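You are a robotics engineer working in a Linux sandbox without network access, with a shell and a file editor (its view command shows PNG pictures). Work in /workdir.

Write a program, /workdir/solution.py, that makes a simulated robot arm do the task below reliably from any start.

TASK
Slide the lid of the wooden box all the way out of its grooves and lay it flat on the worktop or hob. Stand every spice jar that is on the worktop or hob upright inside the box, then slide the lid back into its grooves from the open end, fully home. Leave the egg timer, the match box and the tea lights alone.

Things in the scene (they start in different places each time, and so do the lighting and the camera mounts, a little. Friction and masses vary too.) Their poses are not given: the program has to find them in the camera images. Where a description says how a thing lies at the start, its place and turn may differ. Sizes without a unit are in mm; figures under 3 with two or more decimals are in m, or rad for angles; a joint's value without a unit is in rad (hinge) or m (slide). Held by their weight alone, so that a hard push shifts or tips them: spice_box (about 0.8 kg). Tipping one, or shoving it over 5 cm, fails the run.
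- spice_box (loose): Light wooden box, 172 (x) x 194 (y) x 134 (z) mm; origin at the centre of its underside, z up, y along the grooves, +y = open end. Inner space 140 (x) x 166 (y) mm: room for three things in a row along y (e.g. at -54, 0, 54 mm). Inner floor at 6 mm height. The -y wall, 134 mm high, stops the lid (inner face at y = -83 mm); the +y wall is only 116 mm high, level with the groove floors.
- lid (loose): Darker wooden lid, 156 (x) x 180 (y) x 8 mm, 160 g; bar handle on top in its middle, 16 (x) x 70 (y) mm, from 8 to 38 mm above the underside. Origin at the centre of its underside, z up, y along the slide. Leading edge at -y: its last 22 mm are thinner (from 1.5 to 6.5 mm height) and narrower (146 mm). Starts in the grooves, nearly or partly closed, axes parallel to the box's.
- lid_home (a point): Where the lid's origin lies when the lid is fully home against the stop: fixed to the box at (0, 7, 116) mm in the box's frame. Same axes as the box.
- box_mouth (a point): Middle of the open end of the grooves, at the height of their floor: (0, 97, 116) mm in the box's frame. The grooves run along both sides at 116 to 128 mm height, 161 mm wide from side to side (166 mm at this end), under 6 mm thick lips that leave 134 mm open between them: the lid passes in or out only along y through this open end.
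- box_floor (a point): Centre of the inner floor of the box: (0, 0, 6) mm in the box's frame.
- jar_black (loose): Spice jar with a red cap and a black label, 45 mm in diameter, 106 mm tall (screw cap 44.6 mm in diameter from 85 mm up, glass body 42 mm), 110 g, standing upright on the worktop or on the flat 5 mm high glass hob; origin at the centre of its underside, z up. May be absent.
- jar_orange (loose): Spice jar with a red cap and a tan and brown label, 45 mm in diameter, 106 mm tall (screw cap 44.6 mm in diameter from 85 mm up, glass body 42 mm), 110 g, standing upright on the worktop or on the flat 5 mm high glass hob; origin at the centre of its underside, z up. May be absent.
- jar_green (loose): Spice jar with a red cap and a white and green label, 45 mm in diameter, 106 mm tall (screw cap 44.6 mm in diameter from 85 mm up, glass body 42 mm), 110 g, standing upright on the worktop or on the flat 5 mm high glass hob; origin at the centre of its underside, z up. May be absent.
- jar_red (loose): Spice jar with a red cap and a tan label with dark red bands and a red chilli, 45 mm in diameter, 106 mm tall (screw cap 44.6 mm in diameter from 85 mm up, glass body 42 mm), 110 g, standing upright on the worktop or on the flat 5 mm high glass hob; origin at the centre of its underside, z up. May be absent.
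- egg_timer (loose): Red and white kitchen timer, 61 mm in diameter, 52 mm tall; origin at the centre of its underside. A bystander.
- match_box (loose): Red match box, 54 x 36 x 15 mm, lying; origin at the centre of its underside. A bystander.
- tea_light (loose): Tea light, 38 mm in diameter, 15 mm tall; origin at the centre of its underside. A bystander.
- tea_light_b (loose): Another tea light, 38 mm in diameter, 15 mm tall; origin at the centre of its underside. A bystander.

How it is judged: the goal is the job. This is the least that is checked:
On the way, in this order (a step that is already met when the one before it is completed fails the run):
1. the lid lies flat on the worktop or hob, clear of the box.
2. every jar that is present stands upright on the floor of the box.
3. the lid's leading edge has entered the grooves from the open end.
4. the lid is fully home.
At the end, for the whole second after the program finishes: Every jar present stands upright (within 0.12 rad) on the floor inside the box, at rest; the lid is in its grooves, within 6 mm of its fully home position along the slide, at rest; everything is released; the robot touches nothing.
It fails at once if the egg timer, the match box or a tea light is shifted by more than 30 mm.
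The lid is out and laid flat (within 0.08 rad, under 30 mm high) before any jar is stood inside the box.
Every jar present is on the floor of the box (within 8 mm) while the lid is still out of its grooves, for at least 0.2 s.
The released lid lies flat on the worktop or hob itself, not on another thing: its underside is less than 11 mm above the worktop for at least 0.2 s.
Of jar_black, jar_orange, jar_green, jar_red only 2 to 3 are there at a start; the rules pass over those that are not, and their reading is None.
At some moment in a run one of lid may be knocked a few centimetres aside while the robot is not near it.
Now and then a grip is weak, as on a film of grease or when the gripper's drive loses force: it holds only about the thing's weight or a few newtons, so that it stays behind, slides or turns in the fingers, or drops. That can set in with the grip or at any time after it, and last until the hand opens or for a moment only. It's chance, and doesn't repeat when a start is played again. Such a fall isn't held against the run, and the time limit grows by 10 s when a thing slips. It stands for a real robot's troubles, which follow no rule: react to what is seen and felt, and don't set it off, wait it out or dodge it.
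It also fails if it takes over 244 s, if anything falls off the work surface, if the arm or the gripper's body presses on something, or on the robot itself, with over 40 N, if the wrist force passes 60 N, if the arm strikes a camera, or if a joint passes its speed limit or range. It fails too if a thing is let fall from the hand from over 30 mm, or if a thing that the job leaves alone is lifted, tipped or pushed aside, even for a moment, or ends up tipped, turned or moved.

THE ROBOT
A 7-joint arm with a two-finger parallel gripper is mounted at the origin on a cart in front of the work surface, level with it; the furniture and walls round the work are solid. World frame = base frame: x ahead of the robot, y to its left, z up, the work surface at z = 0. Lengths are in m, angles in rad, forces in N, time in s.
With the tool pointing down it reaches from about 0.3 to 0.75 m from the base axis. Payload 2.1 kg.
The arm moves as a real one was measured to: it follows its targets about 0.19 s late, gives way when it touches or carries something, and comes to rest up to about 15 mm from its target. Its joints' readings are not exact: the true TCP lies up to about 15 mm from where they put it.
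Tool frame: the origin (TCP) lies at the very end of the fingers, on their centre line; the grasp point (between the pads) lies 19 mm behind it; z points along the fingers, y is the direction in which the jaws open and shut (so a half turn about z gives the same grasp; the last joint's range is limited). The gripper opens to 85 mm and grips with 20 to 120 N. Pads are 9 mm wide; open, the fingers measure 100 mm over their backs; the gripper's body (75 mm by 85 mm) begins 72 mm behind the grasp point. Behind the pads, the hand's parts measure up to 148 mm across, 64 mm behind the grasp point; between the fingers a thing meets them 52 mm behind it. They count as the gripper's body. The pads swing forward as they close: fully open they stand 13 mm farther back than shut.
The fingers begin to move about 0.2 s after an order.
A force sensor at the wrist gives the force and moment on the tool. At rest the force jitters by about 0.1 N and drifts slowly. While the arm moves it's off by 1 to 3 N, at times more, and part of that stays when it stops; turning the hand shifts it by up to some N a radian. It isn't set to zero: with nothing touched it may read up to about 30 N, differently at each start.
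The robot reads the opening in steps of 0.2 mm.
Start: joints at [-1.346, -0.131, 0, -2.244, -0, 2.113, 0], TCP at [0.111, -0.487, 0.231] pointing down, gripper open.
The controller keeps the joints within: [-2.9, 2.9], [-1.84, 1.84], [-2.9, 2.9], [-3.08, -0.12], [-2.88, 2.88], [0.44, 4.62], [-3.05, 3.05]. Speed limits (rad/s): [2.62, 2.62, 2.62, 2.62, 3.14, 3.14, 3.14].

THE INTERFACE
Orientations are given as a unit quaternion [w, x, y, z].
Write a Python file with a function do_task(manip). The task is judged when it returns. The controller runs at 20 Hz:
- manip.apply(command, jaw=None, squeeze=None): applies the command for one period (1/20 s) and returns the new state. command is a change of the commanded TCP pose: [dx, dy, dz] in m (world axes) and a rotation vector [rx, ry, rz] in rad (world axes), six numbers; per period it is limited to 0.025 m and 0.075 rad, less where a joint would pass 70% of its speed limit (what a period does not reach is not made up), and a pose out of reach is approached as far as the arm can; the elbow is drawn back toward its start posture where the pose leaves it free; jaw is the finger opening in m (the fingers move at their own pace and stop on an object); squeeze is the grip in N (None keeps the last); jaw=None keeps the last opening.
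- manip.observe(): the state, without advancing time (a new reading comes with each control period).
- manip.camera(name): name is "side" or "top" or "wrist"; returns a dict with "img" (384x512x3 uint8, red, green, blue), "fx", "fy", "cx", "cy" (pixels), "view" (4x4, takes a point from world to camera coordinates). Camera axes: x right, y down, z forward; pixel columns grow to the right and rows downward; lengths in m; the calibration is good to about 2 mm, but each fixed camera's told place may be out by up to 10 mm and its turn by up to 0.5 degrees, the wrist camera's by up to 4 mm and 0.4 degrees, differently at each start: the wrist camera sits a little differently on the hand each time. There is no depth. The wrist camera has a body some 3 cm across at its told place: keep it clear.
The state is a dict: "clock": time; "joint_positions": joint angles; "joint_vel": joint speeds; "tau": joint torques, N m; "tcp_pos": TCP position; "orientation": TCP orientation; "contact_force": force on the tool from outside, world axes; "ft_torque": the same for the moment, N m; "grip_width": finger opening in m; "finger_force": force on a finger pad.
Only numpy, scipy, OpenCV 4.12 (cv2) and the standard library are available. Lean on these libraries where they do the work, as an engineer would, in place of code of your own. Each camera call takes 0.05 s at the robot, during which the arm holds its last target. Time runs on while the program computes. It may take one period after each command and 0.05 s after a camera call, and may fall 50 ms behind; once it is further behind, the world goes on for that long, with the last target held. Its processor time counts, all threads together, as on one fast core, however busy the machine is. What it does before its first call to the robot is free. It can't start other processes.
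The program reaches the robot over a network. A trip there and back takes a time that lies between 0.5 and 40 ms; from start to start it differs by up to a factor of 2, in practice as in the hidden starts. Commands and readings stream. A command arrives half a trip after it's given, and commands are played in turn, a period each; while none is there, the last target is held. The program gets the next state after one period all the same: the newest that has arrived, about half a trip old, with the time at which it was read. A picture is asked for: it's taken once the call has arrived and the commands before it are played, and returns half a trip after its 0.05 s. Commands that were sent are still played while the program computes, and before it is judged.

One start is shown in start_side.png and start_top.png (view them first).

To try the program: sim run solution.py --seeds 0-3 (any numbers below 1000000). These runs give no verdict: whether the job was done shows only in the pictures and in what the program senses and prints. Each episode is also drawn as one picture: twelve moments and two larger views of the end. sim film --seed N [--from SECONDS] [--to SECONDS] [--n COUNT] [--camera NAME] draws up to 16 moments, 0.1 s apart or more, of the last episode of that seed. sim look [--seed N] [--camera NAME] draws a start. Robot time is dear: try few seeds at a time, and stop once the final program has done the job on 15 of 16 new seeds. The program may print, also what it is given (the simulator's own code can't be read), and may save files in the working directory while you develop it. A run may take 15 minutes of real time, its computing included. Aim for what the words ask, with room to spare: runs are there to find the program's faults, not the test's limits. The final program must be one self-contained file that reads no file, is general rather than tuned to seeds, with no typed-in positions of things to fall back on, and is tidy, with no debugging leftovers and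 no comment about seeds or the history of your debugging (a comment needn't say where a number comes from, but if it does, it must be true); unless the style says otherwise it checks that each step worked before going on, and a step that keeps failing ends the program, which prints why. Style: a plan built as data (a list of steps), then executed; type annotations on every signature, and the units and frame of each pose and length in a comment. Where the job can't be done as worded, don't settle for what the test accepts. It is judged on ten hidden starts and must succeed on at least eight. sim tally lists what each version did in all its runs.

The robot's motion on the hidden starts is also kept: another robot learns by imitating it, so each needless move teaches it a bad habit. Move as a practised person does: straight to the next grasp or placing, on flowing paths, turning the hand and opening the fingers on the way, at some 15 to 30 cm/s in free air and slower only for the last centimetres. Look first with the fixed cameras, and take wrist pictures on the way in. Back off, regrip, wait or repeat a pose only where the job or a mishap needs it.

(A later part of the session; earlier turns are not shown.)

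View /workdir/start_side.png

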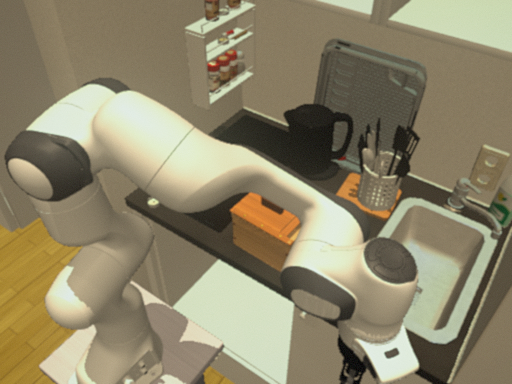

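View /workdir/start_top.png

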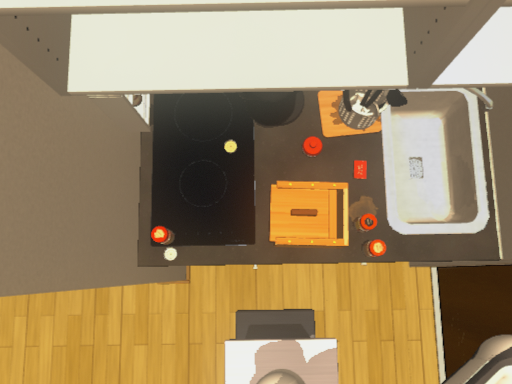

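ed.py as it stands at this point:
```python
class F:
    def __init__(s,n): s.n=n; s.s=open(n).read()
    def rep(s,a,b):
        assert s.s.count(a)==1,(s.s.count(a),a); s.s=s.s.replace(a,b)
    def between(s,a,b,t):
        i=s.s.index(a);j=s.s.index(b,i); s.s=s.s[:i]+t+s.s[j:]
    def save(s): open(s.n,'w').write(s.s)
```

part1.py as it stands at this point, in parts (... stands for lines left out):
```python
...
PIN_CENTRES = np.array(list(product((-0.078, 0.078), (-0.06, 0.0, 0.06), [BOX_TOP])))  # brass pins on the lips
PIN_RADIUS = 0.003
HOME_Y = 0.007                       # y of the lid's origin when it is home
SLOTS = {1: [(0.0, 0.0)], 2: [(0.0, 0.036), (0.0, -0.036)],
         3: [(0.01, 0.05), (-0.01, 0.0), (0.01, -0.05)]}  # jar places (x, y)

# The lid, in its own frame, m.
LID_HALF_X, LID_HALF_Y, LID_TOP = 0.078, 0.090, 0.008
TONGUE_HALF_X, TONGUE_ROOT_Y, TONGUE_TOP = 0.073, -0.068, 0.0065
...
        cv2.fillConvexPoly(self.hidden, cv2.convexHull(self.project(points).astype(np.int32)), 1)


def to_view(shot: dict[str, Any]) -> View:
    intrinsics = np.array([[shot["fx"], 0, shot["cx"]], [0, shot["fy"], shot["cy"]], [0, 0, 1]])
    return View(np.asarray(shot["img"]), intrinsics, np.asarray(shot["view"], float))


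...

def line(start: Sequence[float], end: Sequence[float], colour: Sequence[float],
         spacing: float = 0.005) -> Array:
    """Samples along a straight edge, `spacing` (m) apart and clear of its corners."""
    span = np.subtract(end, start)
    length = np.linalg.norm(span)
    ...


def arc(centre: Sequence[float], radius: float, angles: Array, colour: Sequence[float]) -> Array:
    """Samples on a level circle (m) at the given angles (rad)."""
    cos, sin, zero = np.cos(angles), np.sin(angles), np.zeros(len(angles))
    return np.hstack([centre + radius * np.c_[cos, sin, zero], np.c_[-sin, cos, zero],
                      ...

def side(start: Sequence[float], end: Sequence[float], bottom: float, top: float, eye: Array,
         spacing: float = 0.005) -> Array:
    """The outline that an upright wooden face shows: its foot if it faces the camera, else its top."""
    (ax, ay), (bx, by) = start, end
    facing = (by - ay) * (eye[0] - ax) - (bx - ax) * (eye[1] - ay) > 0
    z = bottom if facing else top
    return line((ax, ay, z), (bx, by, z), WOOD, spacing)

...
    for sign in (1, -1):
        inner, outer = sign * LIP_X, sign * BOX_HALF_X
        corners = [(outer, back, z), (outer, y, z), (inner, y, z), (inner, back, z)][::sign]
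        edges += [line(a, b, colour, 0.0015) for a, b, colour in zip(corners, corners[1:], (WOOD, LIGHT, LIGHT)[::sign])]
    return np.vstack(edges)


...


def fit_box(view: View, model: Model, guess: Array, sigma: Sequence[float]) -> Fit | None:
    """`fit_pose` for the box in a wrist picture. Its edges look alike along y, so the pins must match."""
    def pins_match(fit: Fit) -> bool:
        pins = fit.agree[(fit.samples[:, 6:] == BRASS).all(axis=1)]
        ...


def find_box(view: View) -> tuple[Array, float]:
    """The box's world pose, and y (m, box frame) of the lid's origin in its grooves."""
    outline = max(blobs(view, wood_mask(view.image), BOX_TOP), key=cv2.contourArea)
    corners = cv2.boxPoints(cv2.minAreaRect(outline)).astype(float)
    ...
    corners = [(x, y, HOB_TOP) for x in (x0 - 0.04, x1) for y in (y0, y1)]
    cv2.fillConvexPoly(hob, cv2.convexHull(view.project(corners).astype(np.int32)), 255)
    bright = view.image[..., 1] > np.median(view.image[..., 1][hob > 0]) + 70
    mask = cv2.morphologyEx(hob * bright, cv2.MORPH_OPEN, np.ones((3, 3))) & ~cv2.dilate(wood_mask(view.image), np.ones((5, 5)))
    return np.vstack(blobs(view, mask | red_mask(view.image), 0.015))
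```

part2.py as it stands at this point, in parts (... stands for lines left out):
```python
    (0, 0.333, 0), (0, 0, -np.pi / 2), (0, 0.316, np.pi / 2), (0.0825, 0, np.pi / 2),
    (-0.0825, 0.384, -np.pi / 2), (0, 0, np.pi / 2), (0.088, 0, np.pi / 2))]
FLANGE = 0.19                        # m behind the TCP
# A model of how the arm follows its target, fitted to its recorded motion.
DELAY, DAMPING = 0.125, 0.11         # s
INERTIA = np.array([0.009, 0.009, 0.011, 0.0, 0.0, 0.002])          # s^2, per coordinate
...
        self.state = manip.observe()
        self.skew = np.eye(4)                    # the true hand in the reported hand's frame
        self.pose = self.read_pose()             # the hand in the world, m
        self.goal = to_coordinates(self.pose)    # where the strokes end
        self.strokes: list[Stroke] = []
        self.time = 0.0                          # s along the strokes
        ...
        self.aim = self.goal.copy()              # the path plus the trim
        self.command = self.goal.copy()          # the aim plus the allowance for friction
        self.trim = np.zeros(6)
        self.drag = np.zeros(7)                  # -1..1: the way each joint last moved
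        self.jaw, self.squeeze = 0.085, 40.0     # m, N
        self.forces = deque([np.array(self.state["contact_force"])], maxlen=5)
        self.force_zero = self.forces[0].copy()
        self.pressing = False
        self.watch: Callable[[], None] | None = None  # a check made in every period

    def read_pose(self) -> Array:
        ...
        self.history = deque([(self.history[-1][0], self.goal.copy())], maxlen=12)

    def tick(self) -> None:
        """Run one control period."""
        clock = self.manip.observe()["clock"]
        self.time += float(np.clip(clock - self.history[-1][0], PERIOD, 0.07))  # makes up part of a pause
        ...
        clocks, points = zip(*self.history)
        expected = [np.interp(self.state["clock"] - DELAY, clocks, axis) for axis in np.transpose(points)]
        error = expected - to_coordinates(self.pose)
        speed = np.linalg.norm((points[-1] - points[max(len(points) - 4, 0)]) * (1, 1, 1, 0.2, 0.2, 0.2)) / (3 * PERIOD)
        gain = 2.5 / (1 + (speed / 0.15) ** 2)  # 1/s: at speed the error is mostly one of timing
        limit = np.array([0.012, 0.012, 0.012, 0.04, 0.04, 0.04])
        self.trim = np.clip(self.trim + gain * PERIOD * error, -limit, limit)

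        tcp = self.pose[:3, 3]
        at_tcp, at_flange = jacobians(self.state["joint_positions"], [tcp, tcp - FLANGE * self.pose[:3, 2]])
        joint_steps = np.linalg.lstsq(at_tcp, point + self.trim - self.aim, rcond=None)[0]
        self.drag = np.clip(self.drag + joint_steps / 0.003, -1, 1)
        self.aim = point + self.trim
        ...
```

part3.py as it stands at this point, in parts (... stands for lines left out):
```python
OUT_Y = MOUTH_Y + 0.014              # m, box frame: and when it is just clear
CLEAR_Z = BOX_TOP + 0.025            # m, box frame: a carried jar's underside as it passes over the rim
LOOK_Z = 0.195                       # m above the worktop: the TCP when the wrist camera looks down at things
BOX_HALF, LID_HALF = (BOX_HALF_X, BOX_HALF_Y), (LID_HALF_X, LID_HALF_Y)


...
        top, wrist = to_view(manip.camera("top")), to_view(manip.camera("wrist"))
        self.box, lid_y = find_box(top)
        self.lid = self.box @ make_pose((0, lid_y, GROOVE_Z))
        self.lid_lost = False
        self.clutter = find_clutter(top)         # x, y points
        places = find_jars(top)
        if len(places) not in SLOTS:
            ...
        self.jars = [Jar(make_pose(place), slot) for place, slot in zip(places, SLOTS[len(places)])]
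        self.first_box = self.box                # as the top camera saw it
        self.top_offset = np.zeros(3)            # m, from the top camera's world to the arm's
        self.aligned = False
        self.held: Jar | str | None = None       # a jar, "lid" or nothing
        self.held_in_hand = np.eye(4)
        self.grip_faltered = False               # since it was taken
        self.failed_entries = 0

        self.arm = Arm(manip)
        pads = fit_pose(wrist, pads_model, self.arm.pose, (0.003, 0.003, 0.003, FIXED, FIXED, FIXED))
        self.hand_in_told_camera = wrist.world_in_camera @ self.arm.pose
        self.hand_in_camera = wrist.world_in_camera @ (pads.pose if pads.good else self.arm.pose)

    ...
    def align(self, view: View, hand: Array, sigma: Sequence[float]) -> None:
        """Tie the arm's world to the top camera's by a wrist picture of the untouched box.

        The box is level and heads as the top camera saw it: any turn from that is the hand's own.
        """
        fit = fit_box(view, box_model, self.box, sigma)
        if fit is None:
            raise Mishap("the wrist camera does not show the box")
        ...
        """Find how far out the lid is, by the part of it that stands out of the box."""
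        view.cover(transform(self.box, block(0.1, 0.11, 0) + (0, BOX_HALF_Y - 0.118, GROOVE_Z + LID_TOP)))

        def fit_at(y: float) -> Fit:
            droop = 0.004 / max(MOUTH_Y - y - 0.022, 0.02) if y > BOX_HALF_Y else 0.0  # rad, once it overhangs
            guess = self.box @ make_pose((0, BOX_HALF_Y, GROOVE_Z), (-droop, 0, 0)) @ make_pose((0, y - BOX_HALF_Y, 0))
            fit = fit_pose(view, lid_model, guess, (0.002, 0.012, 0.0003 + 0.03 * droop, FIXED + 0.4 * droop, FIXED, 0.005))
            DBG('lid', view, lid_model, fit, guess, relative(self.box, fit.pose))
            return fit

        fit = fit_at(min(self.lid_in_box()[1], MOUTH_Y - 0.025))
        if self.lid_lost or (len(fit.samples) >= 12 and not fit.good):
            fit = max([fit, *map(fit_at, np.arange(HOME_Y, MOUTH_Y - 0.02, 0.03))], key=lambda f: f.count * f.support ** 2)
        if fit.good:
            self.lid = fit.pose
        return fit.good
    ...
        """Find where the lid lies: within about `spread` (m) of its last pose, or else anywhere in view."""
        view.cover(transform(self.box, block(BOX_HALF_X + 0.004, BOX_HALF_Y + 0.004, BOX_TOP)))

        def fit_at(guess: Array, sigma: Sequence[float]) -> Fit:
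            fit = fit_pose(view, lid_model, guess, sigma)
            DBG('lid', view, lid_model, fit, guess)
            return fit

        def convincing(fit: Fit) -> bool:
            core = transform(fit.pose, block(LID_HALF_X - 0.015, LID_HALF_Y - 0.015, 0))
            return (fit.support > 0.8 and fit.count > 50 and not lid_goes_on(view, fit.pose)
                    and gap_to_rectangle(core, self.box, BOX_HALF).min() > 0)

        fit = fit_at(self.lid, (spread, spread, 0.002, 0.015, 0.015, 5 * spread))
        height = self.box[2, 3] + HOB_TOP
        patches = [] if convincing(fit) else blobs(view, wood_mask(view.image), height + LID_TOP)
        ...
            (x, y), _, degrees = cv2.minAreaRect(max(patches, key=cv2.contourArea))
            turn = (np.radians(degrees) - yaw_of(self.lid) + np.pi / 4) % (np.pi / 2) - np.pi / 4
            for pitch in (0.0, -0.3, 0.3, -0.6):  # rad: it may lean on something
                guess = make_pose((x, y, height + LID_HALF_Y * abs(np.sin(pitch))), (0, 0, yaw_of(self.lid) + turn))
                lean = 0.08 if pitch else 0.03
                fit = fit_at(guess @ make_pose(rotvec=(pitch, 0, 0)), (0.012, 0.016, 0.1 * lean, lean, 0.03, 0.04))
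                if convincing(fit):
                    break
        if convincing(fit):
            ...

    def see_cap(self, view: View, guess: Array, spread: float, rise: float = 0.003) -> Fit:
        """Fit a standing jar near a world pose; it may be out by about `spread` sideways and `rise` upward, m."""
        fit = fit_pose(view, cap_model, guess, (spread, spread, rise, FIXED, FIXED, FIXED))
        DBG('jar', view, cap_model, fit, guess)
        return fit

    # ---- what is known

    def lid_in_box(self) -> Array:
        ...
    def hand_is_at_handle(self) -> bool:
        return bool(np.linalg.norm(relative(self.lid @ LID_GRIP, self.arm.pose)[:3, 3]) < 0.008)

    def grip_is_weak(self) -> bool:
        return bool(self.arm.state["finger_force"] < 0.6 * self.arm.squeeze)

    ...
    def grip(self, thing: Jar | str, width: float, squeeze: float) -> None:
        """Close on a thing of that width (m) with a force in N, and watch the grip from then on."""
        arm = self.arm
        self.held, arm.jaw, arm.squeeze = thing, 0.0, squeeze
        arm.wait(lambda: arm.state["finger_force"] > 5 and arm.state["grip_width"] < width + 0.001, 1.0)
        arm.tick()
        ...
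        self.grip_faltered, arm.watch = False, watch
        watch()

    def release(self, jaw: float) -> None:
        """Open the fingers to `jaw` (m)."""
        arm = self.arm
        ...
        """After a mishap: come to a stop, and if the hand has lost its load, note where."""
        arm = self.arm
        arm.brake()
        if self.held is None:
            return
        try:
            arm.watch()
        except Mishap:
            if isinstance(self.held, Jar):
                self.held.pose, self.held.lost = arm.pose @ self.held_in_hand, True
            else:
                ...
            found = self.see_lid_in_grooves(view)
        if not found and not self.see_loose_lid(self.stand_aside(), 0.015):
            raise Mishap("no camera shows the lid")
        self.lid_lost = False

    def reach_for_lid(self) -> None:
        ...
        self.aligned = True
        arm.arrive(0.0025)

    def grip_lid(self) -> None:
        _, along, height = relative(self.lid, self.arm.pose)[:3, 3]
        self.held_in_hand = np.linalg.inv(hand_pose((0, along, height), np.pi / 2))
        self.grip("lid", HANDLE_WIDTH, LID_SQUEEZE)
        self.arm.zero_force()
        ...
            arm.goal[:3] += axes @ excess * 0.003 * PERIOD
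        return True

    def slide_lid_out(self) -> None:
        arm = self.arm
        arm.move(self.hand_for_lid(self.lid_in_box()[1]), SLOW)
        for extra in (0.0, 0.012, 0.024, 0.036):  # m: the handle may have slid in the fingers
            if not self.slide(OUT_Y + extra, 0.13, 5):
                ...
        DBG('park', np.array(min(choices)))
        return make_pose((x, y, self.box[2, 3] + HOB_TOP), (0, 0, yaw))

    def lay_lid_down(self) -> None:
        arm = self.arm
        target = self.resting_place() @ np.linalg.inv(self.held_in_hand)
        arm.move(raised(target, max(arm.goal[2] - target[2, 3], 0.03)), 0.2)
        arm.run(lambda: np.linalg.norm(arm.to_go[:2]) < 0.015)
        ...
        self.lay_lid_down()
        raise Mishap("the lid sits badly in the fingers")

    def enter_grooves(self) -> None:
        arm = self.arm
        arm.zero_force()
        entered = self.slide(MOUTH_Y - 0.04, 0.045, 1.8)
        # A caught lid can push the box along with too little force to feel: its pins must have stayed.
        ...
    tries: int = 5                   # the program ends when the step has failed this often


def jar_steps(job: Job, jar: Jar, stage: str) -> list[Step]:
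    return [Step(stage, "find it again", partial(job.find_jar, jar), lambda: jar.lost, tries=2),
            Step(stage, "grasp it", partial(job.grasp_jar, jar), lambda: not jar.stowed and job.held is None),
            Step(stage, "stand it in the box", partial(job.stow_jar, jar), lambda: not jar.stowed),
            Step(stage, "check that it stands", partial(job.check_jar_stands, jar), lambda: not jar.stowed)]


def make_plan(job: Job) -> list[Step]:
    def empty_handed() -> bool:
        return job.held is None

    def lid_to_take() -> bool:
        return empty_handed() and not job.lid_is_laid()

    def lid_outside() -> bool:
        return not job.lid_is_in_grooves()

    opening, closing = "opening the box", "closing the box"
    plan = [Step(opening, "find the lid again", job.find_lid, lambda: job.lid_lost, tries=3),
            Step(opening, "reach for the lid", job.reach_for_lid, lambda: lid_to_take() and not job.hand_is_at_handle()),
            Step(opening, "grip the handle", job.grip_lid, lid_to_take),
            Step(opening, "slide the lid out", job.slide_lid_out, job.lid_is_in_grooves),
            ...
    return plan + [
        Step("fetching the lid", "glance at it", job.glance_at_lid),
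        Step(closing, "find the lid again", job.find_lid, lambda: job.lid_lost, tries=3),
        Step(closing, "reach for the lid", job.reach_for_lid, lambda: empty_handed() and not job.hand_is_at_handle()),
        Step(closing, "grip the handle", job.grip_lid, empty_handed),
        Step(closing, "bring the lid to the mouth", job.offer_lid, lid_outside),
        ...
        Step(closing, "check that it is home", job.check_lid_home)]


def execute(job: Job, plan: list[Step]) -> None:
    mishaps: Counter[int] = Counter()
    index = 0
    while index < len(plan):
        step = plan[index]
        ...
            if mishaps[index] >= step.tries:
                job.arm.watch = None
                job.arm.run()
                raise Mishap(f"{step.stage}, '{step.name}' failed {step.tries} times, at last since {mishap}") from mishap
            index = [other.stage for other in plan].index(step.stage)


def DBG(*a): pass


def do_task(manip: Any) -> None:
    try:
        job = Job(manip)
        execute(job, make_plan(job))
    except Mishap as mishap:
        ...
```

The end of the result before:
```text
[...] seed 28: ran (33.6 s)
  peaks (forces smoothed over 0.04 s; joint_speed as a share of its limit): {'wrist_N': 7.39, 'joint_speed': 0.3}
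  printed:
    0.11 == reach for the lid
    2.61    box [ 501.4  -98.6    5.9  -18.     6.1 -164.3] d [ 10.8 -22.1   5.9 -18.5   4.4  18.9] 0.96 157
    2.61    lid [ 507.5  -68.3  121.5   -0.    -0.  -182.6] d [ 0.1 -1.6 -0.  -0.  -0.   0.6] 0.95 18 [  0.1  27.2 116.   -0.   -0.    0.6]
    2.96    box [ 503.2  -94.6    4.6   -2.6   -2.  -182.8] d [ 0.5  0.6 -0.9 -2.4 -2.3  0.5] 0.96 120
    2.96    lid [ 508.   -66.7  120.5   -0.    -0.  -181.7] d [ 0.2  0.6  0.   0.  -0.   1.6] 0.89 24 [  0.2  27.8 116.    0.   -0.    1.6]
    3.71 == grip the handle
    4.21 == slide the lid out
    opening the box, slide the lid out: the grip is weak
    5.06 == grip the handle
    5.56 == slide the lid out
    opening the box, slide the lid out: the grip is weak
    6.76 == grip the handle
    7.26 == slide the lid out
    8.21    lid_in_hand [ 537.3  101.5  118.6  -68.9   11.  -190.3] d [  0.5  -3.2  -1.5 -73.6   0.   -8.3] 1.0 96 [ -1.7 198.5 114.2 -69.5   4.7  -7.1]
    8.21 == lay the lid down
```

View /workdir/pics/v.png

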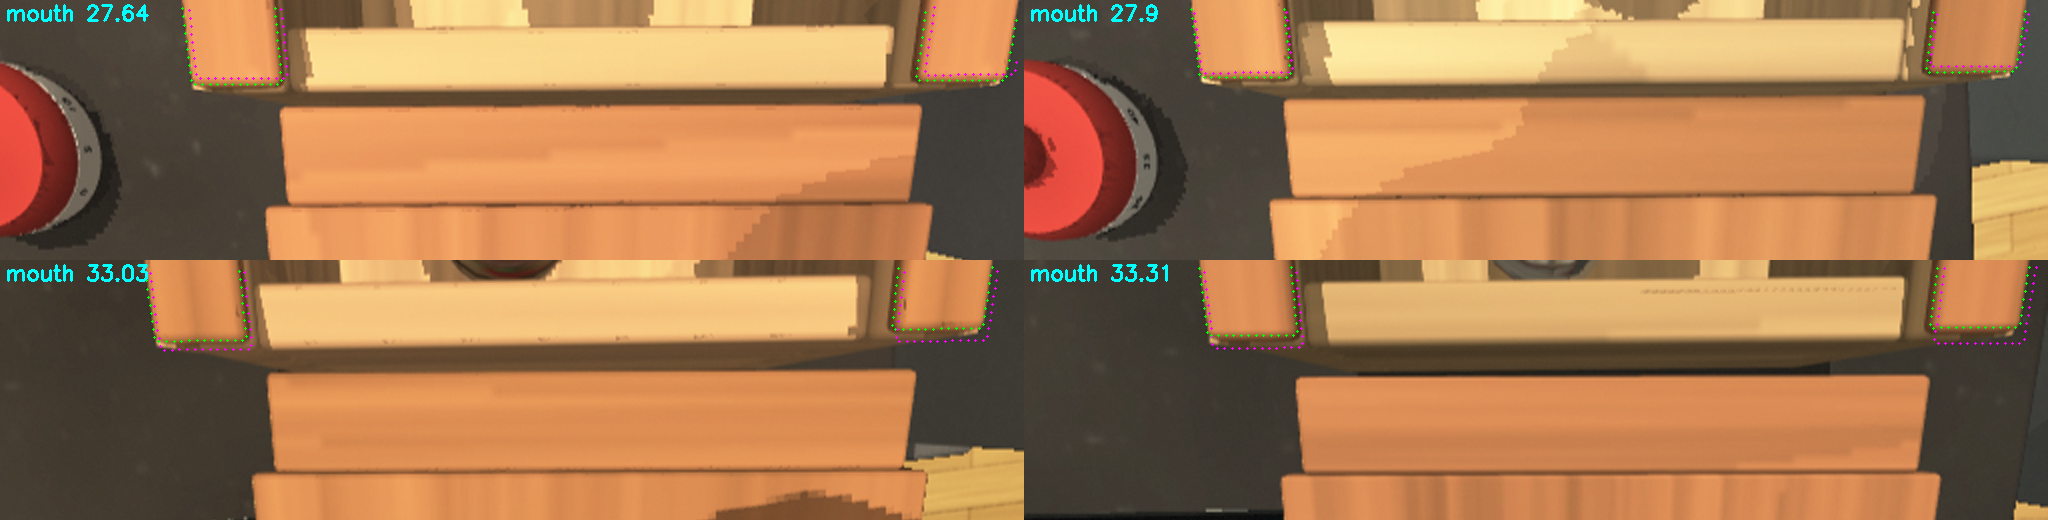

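```bash
cd /workdir; cat > e2.py <<'E'
from ed import F
f=F('part1.py')
f.between("SLOTS = {1","# The lid, in its own","""SLOTS = {2: [(0.0, 0.036), (0.0, -0.036)],  # by the number of jars: x, y of the places for them
         3: [(0.01, 0.05), (-0.01, 0.0), (0.01, -0.05)]}

""")
f.rep('''        edges += [line(a, b, colour, 0.0015) for a, b, colour in zip(corners, corners[1:], (WOOD, LIGHT, LIGHT)[::sign])]
''','''        colours = (WOOD, LIGHT, LIGHT)[::sign]
        edges += [line(a, b, colour, 0.0015) for a, b, colour in zip(corners, corners[1:], colours)]
''')
f.rep('''    mask = cv2.morphologyEx(hob * bright, cv2.MORPH_OPEN, np.ones((3, 3))) & ~cv2.dilate(wood_mask(view.image), np.ones((5, 5)))
''','''    wood = cv2.dilate(wood_mask(view.image), np.ones((5, 5)))
    mask = cv2.morphologyEx(hob * bright, cv2.MORPH_OPEN, np.ones((3, 3))) & ~wood
''')
f.rep('''def to_view(shot: dict[str, Any]) -> View:
''','''def to_view(shot: dict[str, Any]) -> View:
    """The View for what `manip.camera` returns."""
''')
f.rep('''    """Samples along a straight edge, `spacing` (m) apart and clear of its corners."""''','''    """Samples along a straight edge (m, the thing's frame), `spacing` (m) apart and clear of its corners."""''')
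f.rep('''    """Samples on a level circle (m) at the given angles (rad)."""''','''    """Samples on a level circle (m, the thing's frame) at the given angles (rad)."""''')
f.rep('''    """The outline that an upright wooden face shows: its foot if it faces the camera, else its top."""''','''    """The outline that an upright wooden face shows: its foot if it faces the camera, else its top.

    Its ends (x, y), its heights and the camera's position are in the thing's frame, m.
    """''')
f.rep('''    """`fit_pose` for the box in a wrist picture. Its edges look alike along y, so the pins must match."""''','''    """`fit_pose` for the box in a wrist picture, from a guess of its world pose (m).

    Its edges look alike along y, so the result is None unless the pins match too.
    """''')
f.rep('''    """The box's world pose, and y''','''    """The box's world pose (m), and y''')
f.save()
f=F('part2.py')
f.rep("# A model of how the arm follows its target, fitted to its recorded motion.","# An approximate model of how the arm follows its target.")
f.rep('''        speed = np.linalg.norm((points[-1] - points[max(len(points) - 4, 0)]) * (1, 1, 1, 0.2, 0.2, 0.2)) / (3 * PERIOD)
''','''        lately = points[-1] - points[max(len(points) - 4, 0)]
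        speed = np.linalg.norm(lately * (1, 1, 1, 0.2, 0.2, 0.2)) / (3 * PERIOD)
''')
f.rep("limit = np.array([0.012, 0.012, 0.012, 0.04, 0.04, 0.04])","limit = np.array([0.012, 0.012, 0.012, 0.04, 0.04, 0.04])  # m, rad")
f.between("        self.goal = to_coordinates(self.pose)    # where","        self.drag =","""        self.goal = to_coordinates(self.pose)    # where the strokes end: world coordinates, m and rad
        self.strokes: list[Stroke] = []
        self.time = 0.0                          # s along the strokes
        self.history = deque([(self.state["clock"], self.goal.copy())], maxlen=12)  # the path so far
        self.trim = np.zeros(6)                  # the summed error, in the same coordinates
        self.aim = self.goal.copy()              # the path plus the trim
        self.command = self.goal.copy()          # the aim plus the allowance for friction and lag
""")
f.rep('''maxlen=5)
''','''maxlen=5)  # world axes, N
''')
f.rep("        self.pressing = False\n","        self.pressing = False                    # with more than BUMP\n")
f.rep('''        """Run one control period."""''','''        """Run one control period; raises Mishap on a bump or when the watch does."""''')
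f.save()
f=F('part3.py')
f.between("        self.held, arm.jaw, arm.squeeze = thing","    def release(",'''        self.held, self.held_width, arm.jaw, arm.squeeze = thing, width, 0.0, squeeze
        try:
            arm.wait(lambda: arm.state["finger_force"] > 5 and arm.state["grip_width"] < width + 0.001, 1.0)
            arm.tick()
        finally:
            self.grip_faltered, arm.watch = False, self.watch_grip
        self.watch_grip()

    def watch_grip(self) -> None:
        if self.load_is_lost():
            raise Mishap("it is not between the fingers")
        self.grip_faltered |= self.grip_is_weak()

''')
f.rep('''    def grip_is_weak(''','''    def load_is_lost(self) -> bool:
        return bool(self.held and abs(self.arm.state["grip_width"] - self.held_width) > 0.008)

    def grip_is_weak(''')
f.rep('''        if self.held is None:
            return
        try:
            arm.watch()
        except Mishap:
''','''        if self.load_is_lost():
''')
f.rep('''        self.held_in_hand = np.eye(4)
''','''        self.held_in_hand = np.eye(4)            # its pose in the tool frame, m
        self.held_width = 0.0                    # m
''')
f.rep("self.clutter = find_clutter(top)         # x, y points","self.clutter = find_clutter(top)         # world x, y of points on the low things, m")
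f.rep('''        self.hand_in_told_camera =''','''        # The hand's pose in the wrist camera's frame (m): as told, and as the pads show it.
        self.hand_in_told_camera =''')
f.rep('''        self.lid_lost = False
        self.clutter''','''        self.lid_lost = False                    # its pose is only a guess
        self.clutter''')
f.rep('''        self.aligned = False
''','''        self.aligned = False                     # whether that offset has been measured
''')
f.rep("        self.failed_entries = 0\n","        self.failed_entries = 0                  # of the lid into the grooves\n")
f.rep('''            fit = fit_pose(view, lid_model, guess, (0.002, 0.012, 0.0003 + 0.03 * droop, FIXED + 0.4 * droop, FIXED, 0.005))
            DBG('lid', view, lid_model, fit, guess, relative(self.box, fit.pose))
            return fit
''','''            sigma = (0.002, 0.012, 0.0003 + 0.03 * droop, FIXED + 0.4 * droop, FIXED, 0.005)
            return fit_pose(view, lid_model, guess, sigma)
''')
f.rep('''        def fit_at(y: float) -> Fit:
            droop = 0.004 / max(MOUTH_Y - y - 0.022, 0.02) if y > BOX_HALF_Y else 0.0  # rad, once it overhangs
            guess = self.box @ make_pose((0, BOX_HALF_Y, GROOVE_Z), (-droop, 0, 0)) @ make_pose((0, y - BOX_HALF_Y, 0))
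''','''        def fit_at(y: float) -> Fit:
            """The fit from a guess of the lid's origin at y (m, box frame)."""
            droop = 0.004 / max(MOUTH_Y - y - 0.022, 0.02) if y > BOX_HALF_Y else 0.0  # rad, once it overhangs
            mouth = self.box @ make_pose((0, BOX_HALF_Y, GROOVE_Z), (-droop, 0, 0))
            guess = mouth @ make_pose((0, y - BOX_HALF_Y, 0))
''')
f.rep('''            fit = max([fit, *map(fit_at, np.arange(HOME_Y, MOUTH_Y - 0.02, 0.03))], key=lambda f: f.count * f.support ** 2)
''','''            fits = [fit, *map(fit_at, np.arange(HOME_Y, MOUTH_Y - 0.02, 0.03))]
            fit = max(fits, key=lambda each: each.count * each.support ** 2)
''')
f.between("        def fit_at(guess: Array","        def convincing","")
f.rep("fit = fit_at(self.lid, (spread","fit = fit_pose(view, lid_model, self.lid, (spread")
f.rep('''                guess = make_pose((x, y, height + LID_HALF_Y * abs(np.sin(pitch))), (0, 0, yaw_of(self.lid) + turn))
                lean = 0.08 if pitch else 0.03
                fit = fit_at(guess @ make_pose(rotvec=(pitch, 0, 0)), (0.012, 0.016, 0.1 * lean, lean, 0.03, 0.04))
''','''                level = make_pose((x, y, height + LID_HALF_Y * abs(np.sin(pitch))), (0, 0, yaw_of(self.lid) + turn))
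                lean = 0.08 if pitch else 0.03
                sigma = (0.012, 0.016, 0.1 * lean, lean, 0.03, 0.04)
                fit = fit_pose(view, lid_model, level @ make_pose(rotvec=(pitch, 0, 0)), sigma)
''')
f.between("        fit = fit_pose(view, cap_model, guess, (spread, spread, rise","    # ---- what is known","        return fit_pose(view, cap_model, guess, (spread, spread, rise, FIXED, FIXED, FIXED))\n\n")
f.rep('''        The box is level and heads as the top camera saw it: any turn from that is the hand's own.
''','''        The box is level and heads as the top camera saw it: any turn from that is the hand's own.
        hand: its world pose (m) at the picture; sigma: as for `fit_pose`.
''')
f.rep('''    def grip_lid(self) -> None:
''','''    def grip_lid(self) -> None:
        """Close on the handle, which centres the lid between the fingers."""
''')
f.rep('''    def slide_lid_out(self) -> None:
''','''    def slide_lid_out(self) -> None:
        """Draw the lid along the grooves until its leading edge is seen to be clear of the box."""
''')
f.rep('''    def lay_lid_down(self) -> None:
''','''    def lay_lid_down(self) -> None:
        """Lower the lid onto a free place, and let go once it rests there."""
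''')
f.rep('''    def enter_grooves(self) -> None:
''','''    def enter_grooves(self) -> None:
        """Feed the leading edge in; if it catches, measure the mouth anew and draw back."""
''')
f.rep('''def jar_steps(job: Job, jar: Jar, stage: str) -> list[Step]:
''','''def jar_steps(job: Job, jar: Jar, stage: str) -> list[Step]:
    """The stage that stows one jar."""
''')
f.rep('''def make_plan(job: Job) -> list[Step]:
''','''def make_plan(job: Job) -> list[Step]:
    """The whole job. A step's condition skips it when there is nothing for it to do."""
''')
f.rep('''def execute(job: Job, plan: list[Step]) -> None:
''','''def execute(job: Job, plan: list[Step]) -> None:
    """Take the steps in order, going back to the start of the stage after a mishap."""
''')
f.rep('''                raise Mishap(f"{step.stage}, '{step.name}' failed {step.tries} times, at last since {mishap}") from mishap
''','''                raise Mishap(f"'{step.name}' failed {step.tries} times in {step.stage}: {mishap}") from mishap
''')
f.rep('''    def lid_outside() -> bool:''','''    def hand_away() -> bool:
        return not job.hand_is_at_handle()

    def lid_outside() -> bool:''')
f.rep("lambda: lid_to_take() and not job.hand_is_at_handle()","lambda: lid_to_take() and hand_away()")
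f.rep("lambda: empty_handed() and not job.hand_is_at_handle()","lambda: empty_handed() and hand_away()")
f.rep('''def do_task(manip: Any) -> None:
''','''def do_task(manip: Any) -> None:
    """Survey the scene, build the plan and carry it out."""
''')
f.rep("BOX_HALF, LID_HALF = (BOX_HALF_X, BOX_HALF_Y), (LID_HALF_X, LID_HALF_Y)","BOX_HALF, LID_HALF = (BOX_HALF_X, BOX_HALF_Y), (LID_HALF_X, LID_HALF_Y)  # m, in their own frames")
f.save()
E
python3 e2.py; cat > build.py <<'E'
import re,ast
s=''.join(open(f'part{i}.py').read() for i in (1,2,3))
s=s.replace("def DBG(*a): pass\n\n\n","")
s=re.sub(r"^ *DBG\(.*\n","",s,flags=re.M)
open('solution.py','w').write(s)
t=ast.parse(s)
for n in ast.walk(t):
    if isinstance(n,ast.FunctionDef):
        if n.returns is None or any(a.annotation is None and a.arg!='self' for a in n.args.args): print('annot',n.name)
names=set(re.findall(r'\b[A-Za-z_]\w+\b',s))
for w in sorted(names):
    if len(re.findall(r'\b'+w+r'\b',s))==1 and (w.isupper() or re.search(r'(def |import .*|self\.)'+w+r'\b',s)): print('once',w)
for i,l in enumerate(s.split('\n'),1):
    if len(l)>120: print('long',i,len(l))
print(s.count('\n'),'lines','DBG' in s)
E
python3 build.py; sed -n '/^# -* the job/,$p' solution.py | head -330
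```

```text
once BORDER_REPLICATE
once CHAIN_APPROX_NONE
once RETR_EXTERNAL
once annotations
once do_task
once numpy
1376 lines False
# ---------------------------------------------------------------- the job

# The hand in the lid's frame, m: over its centre of mass, with the camera over the leading edge.
LID_GRIP = hand_pose((0, 0.003, LID_TOP + 0.005), np.pi / 2)
JAR_GRIP_Z = 0.073                   # m, the TCP above the jar's underside
LID_JAW, JAR_JAW, RELEASE_JAW = 0.045, 0.068, 0.058  # finger openings, m
LID_SQUEEZE, JAR_SQUEEZE = 60.0, 45.0  # N
MAX_SAG = 0.03                       # m that a jar can slide down and still be held
LID_WEIGHT = 1.6                     # N
SLIDE_Z = GROOVE_Z + 0.002           # m, box frame: the lid's underside when it is midway in the grooves
MOUTH_Y = BOX_HALF_Y + LID_HALF_Y    # m, box frame: the lid's origin when its leading edge is at the mouth
OUT_Y = MOUTH_Y + 0.014              # m, box frame: and when it is just clear
CLEAR_Z = BOX_TOP + 0.025            # m, box frame: a carried jar's underside as it passes over the rim
LOOK_Z = 0.195                       # m above the worktop: the TCP when the wrist camera looks down at things
BOX_HALF, LID_HALF = (BOX_HALF_X, BOX_HALF_Y), (LID_HALF_X, LID_HALF_Y)  # m, in their own frames


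def gap_to_rectangle(points: Array, pose: Array, half: Sequence[float]) -> Array:
    """Distances (m) from world x, y points to a level rectangle with that world pose and half sizes (m)."""
    local = (points[..., :2] - pose[:2, 3]) @ pose[:2, :2]
    return np.linalg.norm(np.maximum(np.abs(local) - half, 0), axis=-1)


def levelled(pose: Array, pivot: Sequence[float] = (0, 0, 0)) -> Array:
    """The world pose turned level about a point (m) of its own frame."""
    return make_pose(transform(pose, pivot), (0, 0, yaw_of(pose))) @ make_pose(np.negative(pivot))


def raised(pose: Array, height: float) -> Array:
    """The world pose moved up by `height` (m)."""
    return make_pose((0, 0, height)) @ pose


def block(half_x: float, half_y: float, top: float) -> Array:
    """Corners (m) of a block that stands on its frame's origin."""
    return np.array(list(product((-half_x, half_x), (-half_y, half_y), (0, top))))


@dataclass(eq=False)
class Jar:
    pose: Array                      # world, m
    slot: tuple[float, float]        # its place in the box: x, y in the box's frame, m
    stowed: bool = False
    lost: bool = False               # its pose is only a guess


class Job:
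    """What is known of the scene (world poses, m), and the actions that the plan is made of."""

    def __init__(self, manip: Any) -> None:
        self.manip = manip
        top, wrist = to_view(manip.camera("top")), to_view(manip.camera("wrist"))
        self.box, lid_y = find_box(top)
        self.lid = self.box @ make_pose((0, lid_y, GROOVE_Z))
        self.lid_lost = False                    # its pose is only a guess
        self.clutter = find_clutter(top)         # world x, y of points on the low things, m
        places = find_jars(top)
        if len(places) not in SLOTS:
            raise Mishap(f"the top camera shows {len(places)} jars")
        # Those on the hob come first, since the lid is laid down beside them.
        places.sort(key=lambda place: (place[1] < self.box[1, 3], abs(place[1] - self.box[1, 3])))
        self.jars = [Jar(make_pose(place), slot) for place, slot in zip(places, SLOTS[len(places)])]
        self.first_box = self.box                # as the top camera saw it
        self.top_offset = np.zeros(3)            # m, from the top camera's world to the arm's
        self.aligned = False                     # whether that offset has been measured
        self.held: Jar | str | None = None       # a jar, "lid" or nothing
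        self.held_in_hand = np.eye(4)            # its pose in the tool frame, m
        self.held_width = 0.0                    # m
        self.grip_faltered = False               # since it was taken
        self.failed_entries = 0                  # of the lid into the grooves

        self.arm = Arm(manip)
        pads = fit_pose(wrist, pads_model, self.arm.pose, (0.003, 0.003, 0.003, FIXED, FIXED, FIXED))
        # The hand's pose in the wrist camera's frame (m): as told, and as the pads show it.
        self.hand_in_told_camera = wrist.world_in_camera @ self.arm.pose
        self.hand_in_camera = wrist.world_in_camera @ (pads.pose if pads.good else self.arm.pose)

    # ---- looking

    def look(self) -> tuple[View, Array]:
        """A wrist picture, and the hand's world pose (m) when it was taken."""
        view = to_view(self.manip.camera("wrist"))
        hand = relative(view.world_in_camera, self.hand_in_told_camera) @ self.arm.skew
        view.world_in_camera = self.hand_in_camera @ np.linalg.inv(hand)
        half = self.arm.state["grip_width"] / 2
        finger = [(0.007, half - 0.002, 0), (0.007, half + 0.009, 0), (0.013, half + 0.02, -0.045),
                  (0.009, half - 0.002, -0.06), (0.015, half + 0.02, -0.065)]
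        links = [(0.017, half, -0.06), (0.017, half + 0.03, -0.058), (0.02, 0.0, -0.085), (0.02, 0.075, -0.08)]
        for part, sign in product((finger, links), (1, -1)):  # corners in the tool frame, m
            view.cover(transform(hand, [(flip * x, sign * y, z) for x, y, z in part for flip in (1, -1)]))
        view.hidden[-35:] = 1
        return view, hand

    def look_from_top(self) -> View:
        """A top picture, with its camera shifted into the arm's world."""
        view = to_view(self.manip.camera("top"))
        view.world_in_camera = view.world_in_camera @ make_pose(-self.top_offset)
        return view

    def align(self, view: View, hand: Array, sigma: Sequence[float]) -> None:
        """Tie the arm's world to the top camera's by a wrist picture of the untouched box.

        The box is level and heads as the top camera saw it: any turn from that is the hand's own.
        hand: its world pose (m) at the picture; sigma: as for `fit_pose`.
        """
        fit = fit_box(view, box_model, self.box, sigma)
        if fit is None:
            raise Mishap("the wrist camera does not show the box")
        turn = np.eye(4)
        turn[:3, :3] = hand[:3, :3].T @ self.first_box[:3, :3] @ fit.pose[:3, :3].T @ hand[:3, :3]
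        self.arm.correct_skew(turn)
        view.world_in_camera = self.hand_in_camera @ np.linalg.inv(hand @ turn)
        box = hand @ turn @ relative(hand, fit.pose)
        change = box[:3, 3] - self.box[:3, 3]
        self.box, self.lid = box, make_pose(change) @ self.lid
        self.top_offset, self.clutter = self.top_offset + change, self.clutter + change[:2]
        for jar in self.jars:
            jar.pose = make_pose(change) @ jar.pose

    def see_box(self, view: View, model: Model, spread: float = 0.005) -> bool:
        """Update the box's pose from a wrist picture; it may have moved by about `spread` (m)."""
        fit = fit_box(view, model, self.box, (spread, spread, 0.002, 0.004, 0.004, 2 * spread))
        if fit:
            self.box = levelled(fit.pose, fit.samples[:, :3].mean(axis=0))
        return fit is not None

    def see_mouth(self, spread: float) -> bool:
        """Update the box's pose by its lips, just ahead of the held lid; it may be out by about `spread` (m)."""
        view, _ = self.look()
        fit = fit_pose(view, mouth_model, self.box, (spread, spread, 0.0015, FIXED, FIXED, 3 * spread))
        seen = fit.support > 0.7 and fit.count > 30
        if seen:
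            self.box = levelled(fit.pose, (0, BOX_HALF_Y, GROOVE_Z))
        return seen

    def see_lid_in_grooves(self, view: View) -> bool:
        """Find how far out the lid is, by the part of it that stands out of the box."""
        view.cover(transform(self.box, block(0.1, 0.11, 0) + (0, BOX_HALF_Y - 0.118, GROOVE_Z + LID_TOP)))

        def fit_at(y: float) -> Fit:
            """The fit from a guess of the lid's origin at y (m, box frame)."""
            droop = 0.004 / max(MOUTH_Y - y - 0.022, 0.02) if y > BOX_HALF_Y else 0.0  # rad, once it overhangs
            mouth = self.box @ make_pose((0, BOX_HALF_Y, GROOVE_Z), (-droop, 0, 0))
            guess = mouth @ make_pose((0, y - BOX_HALF_Y, 0))
            sigma = (0.002, 0.012, 0.0003 + 0.03 * droop, FIXED + 0.4 * droop, FIXED, 0.005)
            return fit_pose(view, lid_model, guess, sigma)

        fit = fit_at(min(self.lid_in_box()[1], MOUTH_Y - 0.025))
        if self.lid_lost or (len(fit.samples) >= 12 and not fit.good):
            fits = [fit, *map(fit_at, np.arange(HOME_Y, MOUTH_Y - 0.02, 0.03))]
            fit = max(fits, key=lambda each: each.count * each.support ** 2)
        if fit.good:
            self.lid = fit.pose
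        return fit.good

    def see_loose_lid(self, view: View, spread: float) -> bool:
        """Find where the lid lies: within about `spread` (m) of its last pose, or else anywhere in view."""
        view.cover(transform(self.box, block(BOX_HALF_X + 0.004, BOX_HALF_Y + 0.004, BOX_TOP)))

        def convincing(fit: Fit) -> bool:
            core = transform(fit.pose, block(LID_HALF_X - 0.015, LID_HALF_Y - 0.015, 0))
            return (fit.support > 0.8 and fit.count > 50 and not lid_goes_on(view, fit.pose)
                    and gap_to_rectangle(core, self.box, BOX_HALF).min() > 0)

        fit = fit_pose(view, lid_model, self.lid, (spread, spread, 0.002, 0.015, 0.015, 5 * spread))
        height = self.box[2, 3] + HOB_TOP
        patches = [] if convincing(fit) else blobs(view, wood_mask(view.image), height + LID_TOP)
        if patches:
            (x, y), _, degrees = cv2.minAreaRect(max(patches, key=cv2.contourArea))
            turn = (np.radians(degrees) - yaw_of(self.lid) + np.pi / 4) % (np.pi / 2) - np.pi / 4
            for pitch in (0.0, -0.3, 0.3, -0.6):  # rad: it may lean on something
                level = make_pose((x, y, height + LID_HALF_Y * abs(np.sin(pitch))), (0, 0, yaw_of(self.lid) + turn))
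                lean = 0.08 if pitch else 0.03
                sigma = (0.012, 0.016, 0.1 * lean, lean, 0.03, 0.04)
                fit = fit_pose(view, lid_model, level @ make_pose(rotvec=(pitch, 0, 0)), sigma)
                if convincing(fit):
                    break
        if convincing(fit):
            self.lid = fit.pose if tilt_of(fit.pose) > 0.02 else levelled(fit.pose)
        return convincing(fit)

    def see_lid_in_hand(self) -> bool:
        """Measure how the lid sits in the fingers; False unless its leading edge stands free."""
        view, hand = self.look()
        guess = hand @ self.held_in_hand
        for sigma in ((0.002, 0.006, 0.003, 0.03, 0.004, 0.02), (0.002, 0.015, 0.01, 0.1, 0.01, 0.03)):
            fit = fit_pose(view, lid_model, guess, sigma)
            if fit.support > 0.65 and not lid_goes_on(view, fit.pose):
                self.held_in_hand, self.lid = relative(hand, fit.pose), fit.pose
                return True
        return False

    def see_cap(self, view: View, guess: Array, spread: float, rise: float = 0.003) -> Fit:
        """Fit a standing jar near a world pose; it may be out by about `spread` sideways and `rise` upward, m."""
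        return fit_pose(view, cap_model, guess, (spread, spread, rise, FIXED, FIXED, FIXED))

    # ---- what is known

    def lid_in_box(self) -> Array:
        """The lid's origin in the box's frame, m."""
        return relative(self.box, self.lid)[:3, 3]

    def lid_is_in_grooves(self) -> bool:
        _, y, z = self.lid_in_box()
        return bool(y < MOUTH_Y - 0.015 and z > GROOVE_Z - 0.03)

    def lid_is_laid(self) -> bool:
        """Whether the lid lies released and flat on the worktop or hob, clear of the box."""
        outline = transform(self.lid, lid_model(np.zeros(3))[:, :3])
        return bool(self.held != "lid" and tilt_of(self.lid) < 0.05 and self.lid_in_box()[2] < 0.009
                    and gap_to_rectangle(outline, self.box, BOX_HALF).min() > 0.012)

    def hand_is_at_handle(self) -> bool:
        return bool(np.linalg.norm(relative(self.lid @ LID_GRIP, self.arm.pose)[:3, 3]) < 0.008)

    def load_is_lost(self) -> bool:
        return bool(self.held and abs(self.arm.state["grip_width"] - self.held_width) > 0.008)

    def grip_is_weak(self) -> bool:
        return bool(self.arm.state["finger_force"] < 0.6 * self.arm.squeeze)

    def is_in_box(self, jar: Jar) -> bool:
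        return bool(gap_to_rectangle(jar.pose[:3, 3], self.box, (LIP_X, INNER_Y)) == 0)

    # ---- the hand

    def grip(self, thing: Jar | str, width: float, squeeze: float) -> None:
        """Close on a thing of that width (m) with a force in N, and watch the grip from then on."""
        arm = self.arm
        self.held, self.held_width, arm.jaw, arm.squeeze = thing, width, 0.0, squeeze
        try:
            arm.wait(lambda: arm.state["finger_force"] > 5 and arm.state["grip_width"] < width + 0.001, 1.0)
            arm.tick()
        finally:
            self.grip_faltered, arm.watch = False, self.watch_grip
        self.watch_grip()

    def watch_grip(self) -> None:
        if self.load_is_lost():
            raise Mishap("it is not between the fingers")
        self.grip_faltered |= self.grip_is_weak()

    def release(self, jaw: float) -> None:
        """Open the fingers to `jaw` (m)."""
        arm = self.arm
        self.held, arm.watch, arm.jaw = None, None, jaw
        if not arm.wait(lambda: arm.state["finger_force"] < 1 and arm.state["grip_width"] > jaw - 0.012, 1.5):
            raise Mishap("the fingers did not open")

    def hanging(self) -> float:
        """How far (m) the load may reach below the TCP."""
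        return JAR_GRIP_Z + MAX_SAG * self.grip_faltered if isinstance(self.held, Jar) else 0.0

    def travel(self, hover: Array) -> None:
        """Head for a world pose (m) in an arc: rise, and start across as soon as that clears everything."""
        arm = self.arm
        start = arm.goal - arm.to_go
        things = [(self.box, BOX_HALF, BOX_TOP), (levelled(self.lid), LID_HALF, HANDLE_TOP)]
        things += [(jar.pose, (CAP_RADIUS, CAP_RADIUS), JAR_HEIGHT) for jar in self.jars if jar is not self.held]

        def clear() -> bool:
            path = arm.preview(hover)
            path = path[np.linalg.norm(path[:, :2] - start[:2], axis=1) > 0.003]
            lowest = path[:, 2] - self.hanging()
            return all((lowest[gap_to_rectangle(path, pose, half) < 0.05] > pose[2, 3] + top + 0.012).all()
                       for pose, half, top in things)

        if arm.goal[2] < hover[2, 3] - 0.01:
            arm.shift((0, 0, hover[2, 3] - arm.goal[2]))
        arm.run(lambda: arm.goal[2] - arm.to_go[2] > min(start[2] + 0.015, hover[2, 3] - 0.03) and clear())
        arm.move(hover)

    def set_down(self, pose: Array) -> float:
        """Lower the hand toward a world pose (m) until its load rests; returns how far above it (m) that is."""
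        arm = self.arm
        arm.zero_force()
        arm.move(raised(pose, 0.007), 0.18)
        arm.run(lambda: arm.time_left < 0.2 or arm.force[2] > 6)
        if arm.force[2] <= 6:
            arm.shift((0, 0, -0.017), SLOW)
            arm.run(lambda: arm.force[2] > (2.5 if arm.pose[2, 3] < pose[2, 3] + 0.007 else 6))
        arm.halt()
        return float(arm.pose[2, 3] - pose[2, 3])

    def stand_aside(self) -> View:
        """Draw the hand back off the worktop, and take a top picture."""
        arm = self.arm
        bearing = np.clip(np.arctan2(arm.goal[1], arm.goal[0]), -0.5, 0.3)
        self.travel(hand_pose((0.31 * np.cos(bearing), 0.31 * np.sin(bearing), 0.25), bearing + np.pi / 2))
        arm.arrive(0.01)
        return self.look_from_top()

    def recover(self) -> None:
        """After a mishap: come to a stop, and if the hand has lost its load, note where."""
        arm = self.arm
        arm.brake()
        if self.load_is_lost():
            if isinstance(self.held, Jar):
                self.held.pose, self.held.lost = arm.pose @ self.held_in_hand, True
            else:
                self.lid, self.lid_lost = arm.pose @ self.held_in_hand, True
            self.held, arm.watch, arm.jaw = None, None, JAR_JAW

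    # ---- the lid

    def hand_for_lid(self, y: float, z: float = SLIDE_Z) -> Array:
        """The hand's world pose that holds the lid in line with the grooves at y, z (m, box frame)."""
        return self.box @ make_pose((0, y, z)) @ np.linalg.inv(self.held_in_hand)

    def find_lid(self) -> None:
        """Look down on where the lid was lost: it is still in the grooves, or has come down near there."""
        x, y, z = self.lid_in_box()
        near_grooves = z > GROOVE_Z - 0.02 and y < OUT_Y + 0.02
        height = GROOVE_Z + 0.13 if near_grooves else LOOK_Z
        self.travel(self.box @ hand_pose((x, y, height), np.pi / 2))
        self.arm.arrive(0.01)
        found = False
        if y > MOUTH_Y - 0.07:
            last, self.lid = self.lid, levelled(raised(self.lid, HOB_TOP - z))
            found = self.see_loose_lid(self.look()[0], 0.015)
            self.lid = self.lid if found else last
        if near_grooves and not found:
            view, _ = self.look()
            self.see_box(view, box_model, 0.008)
            found = self.see_lid_in_grooves(view)
        if not found and not self.see_loose_lid(self.stand_aside(), 0.015):
            raise Mishap("no camera shows the lid")
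        self.lid_lost = False

    def reach_for_lid(self) -> None:
```

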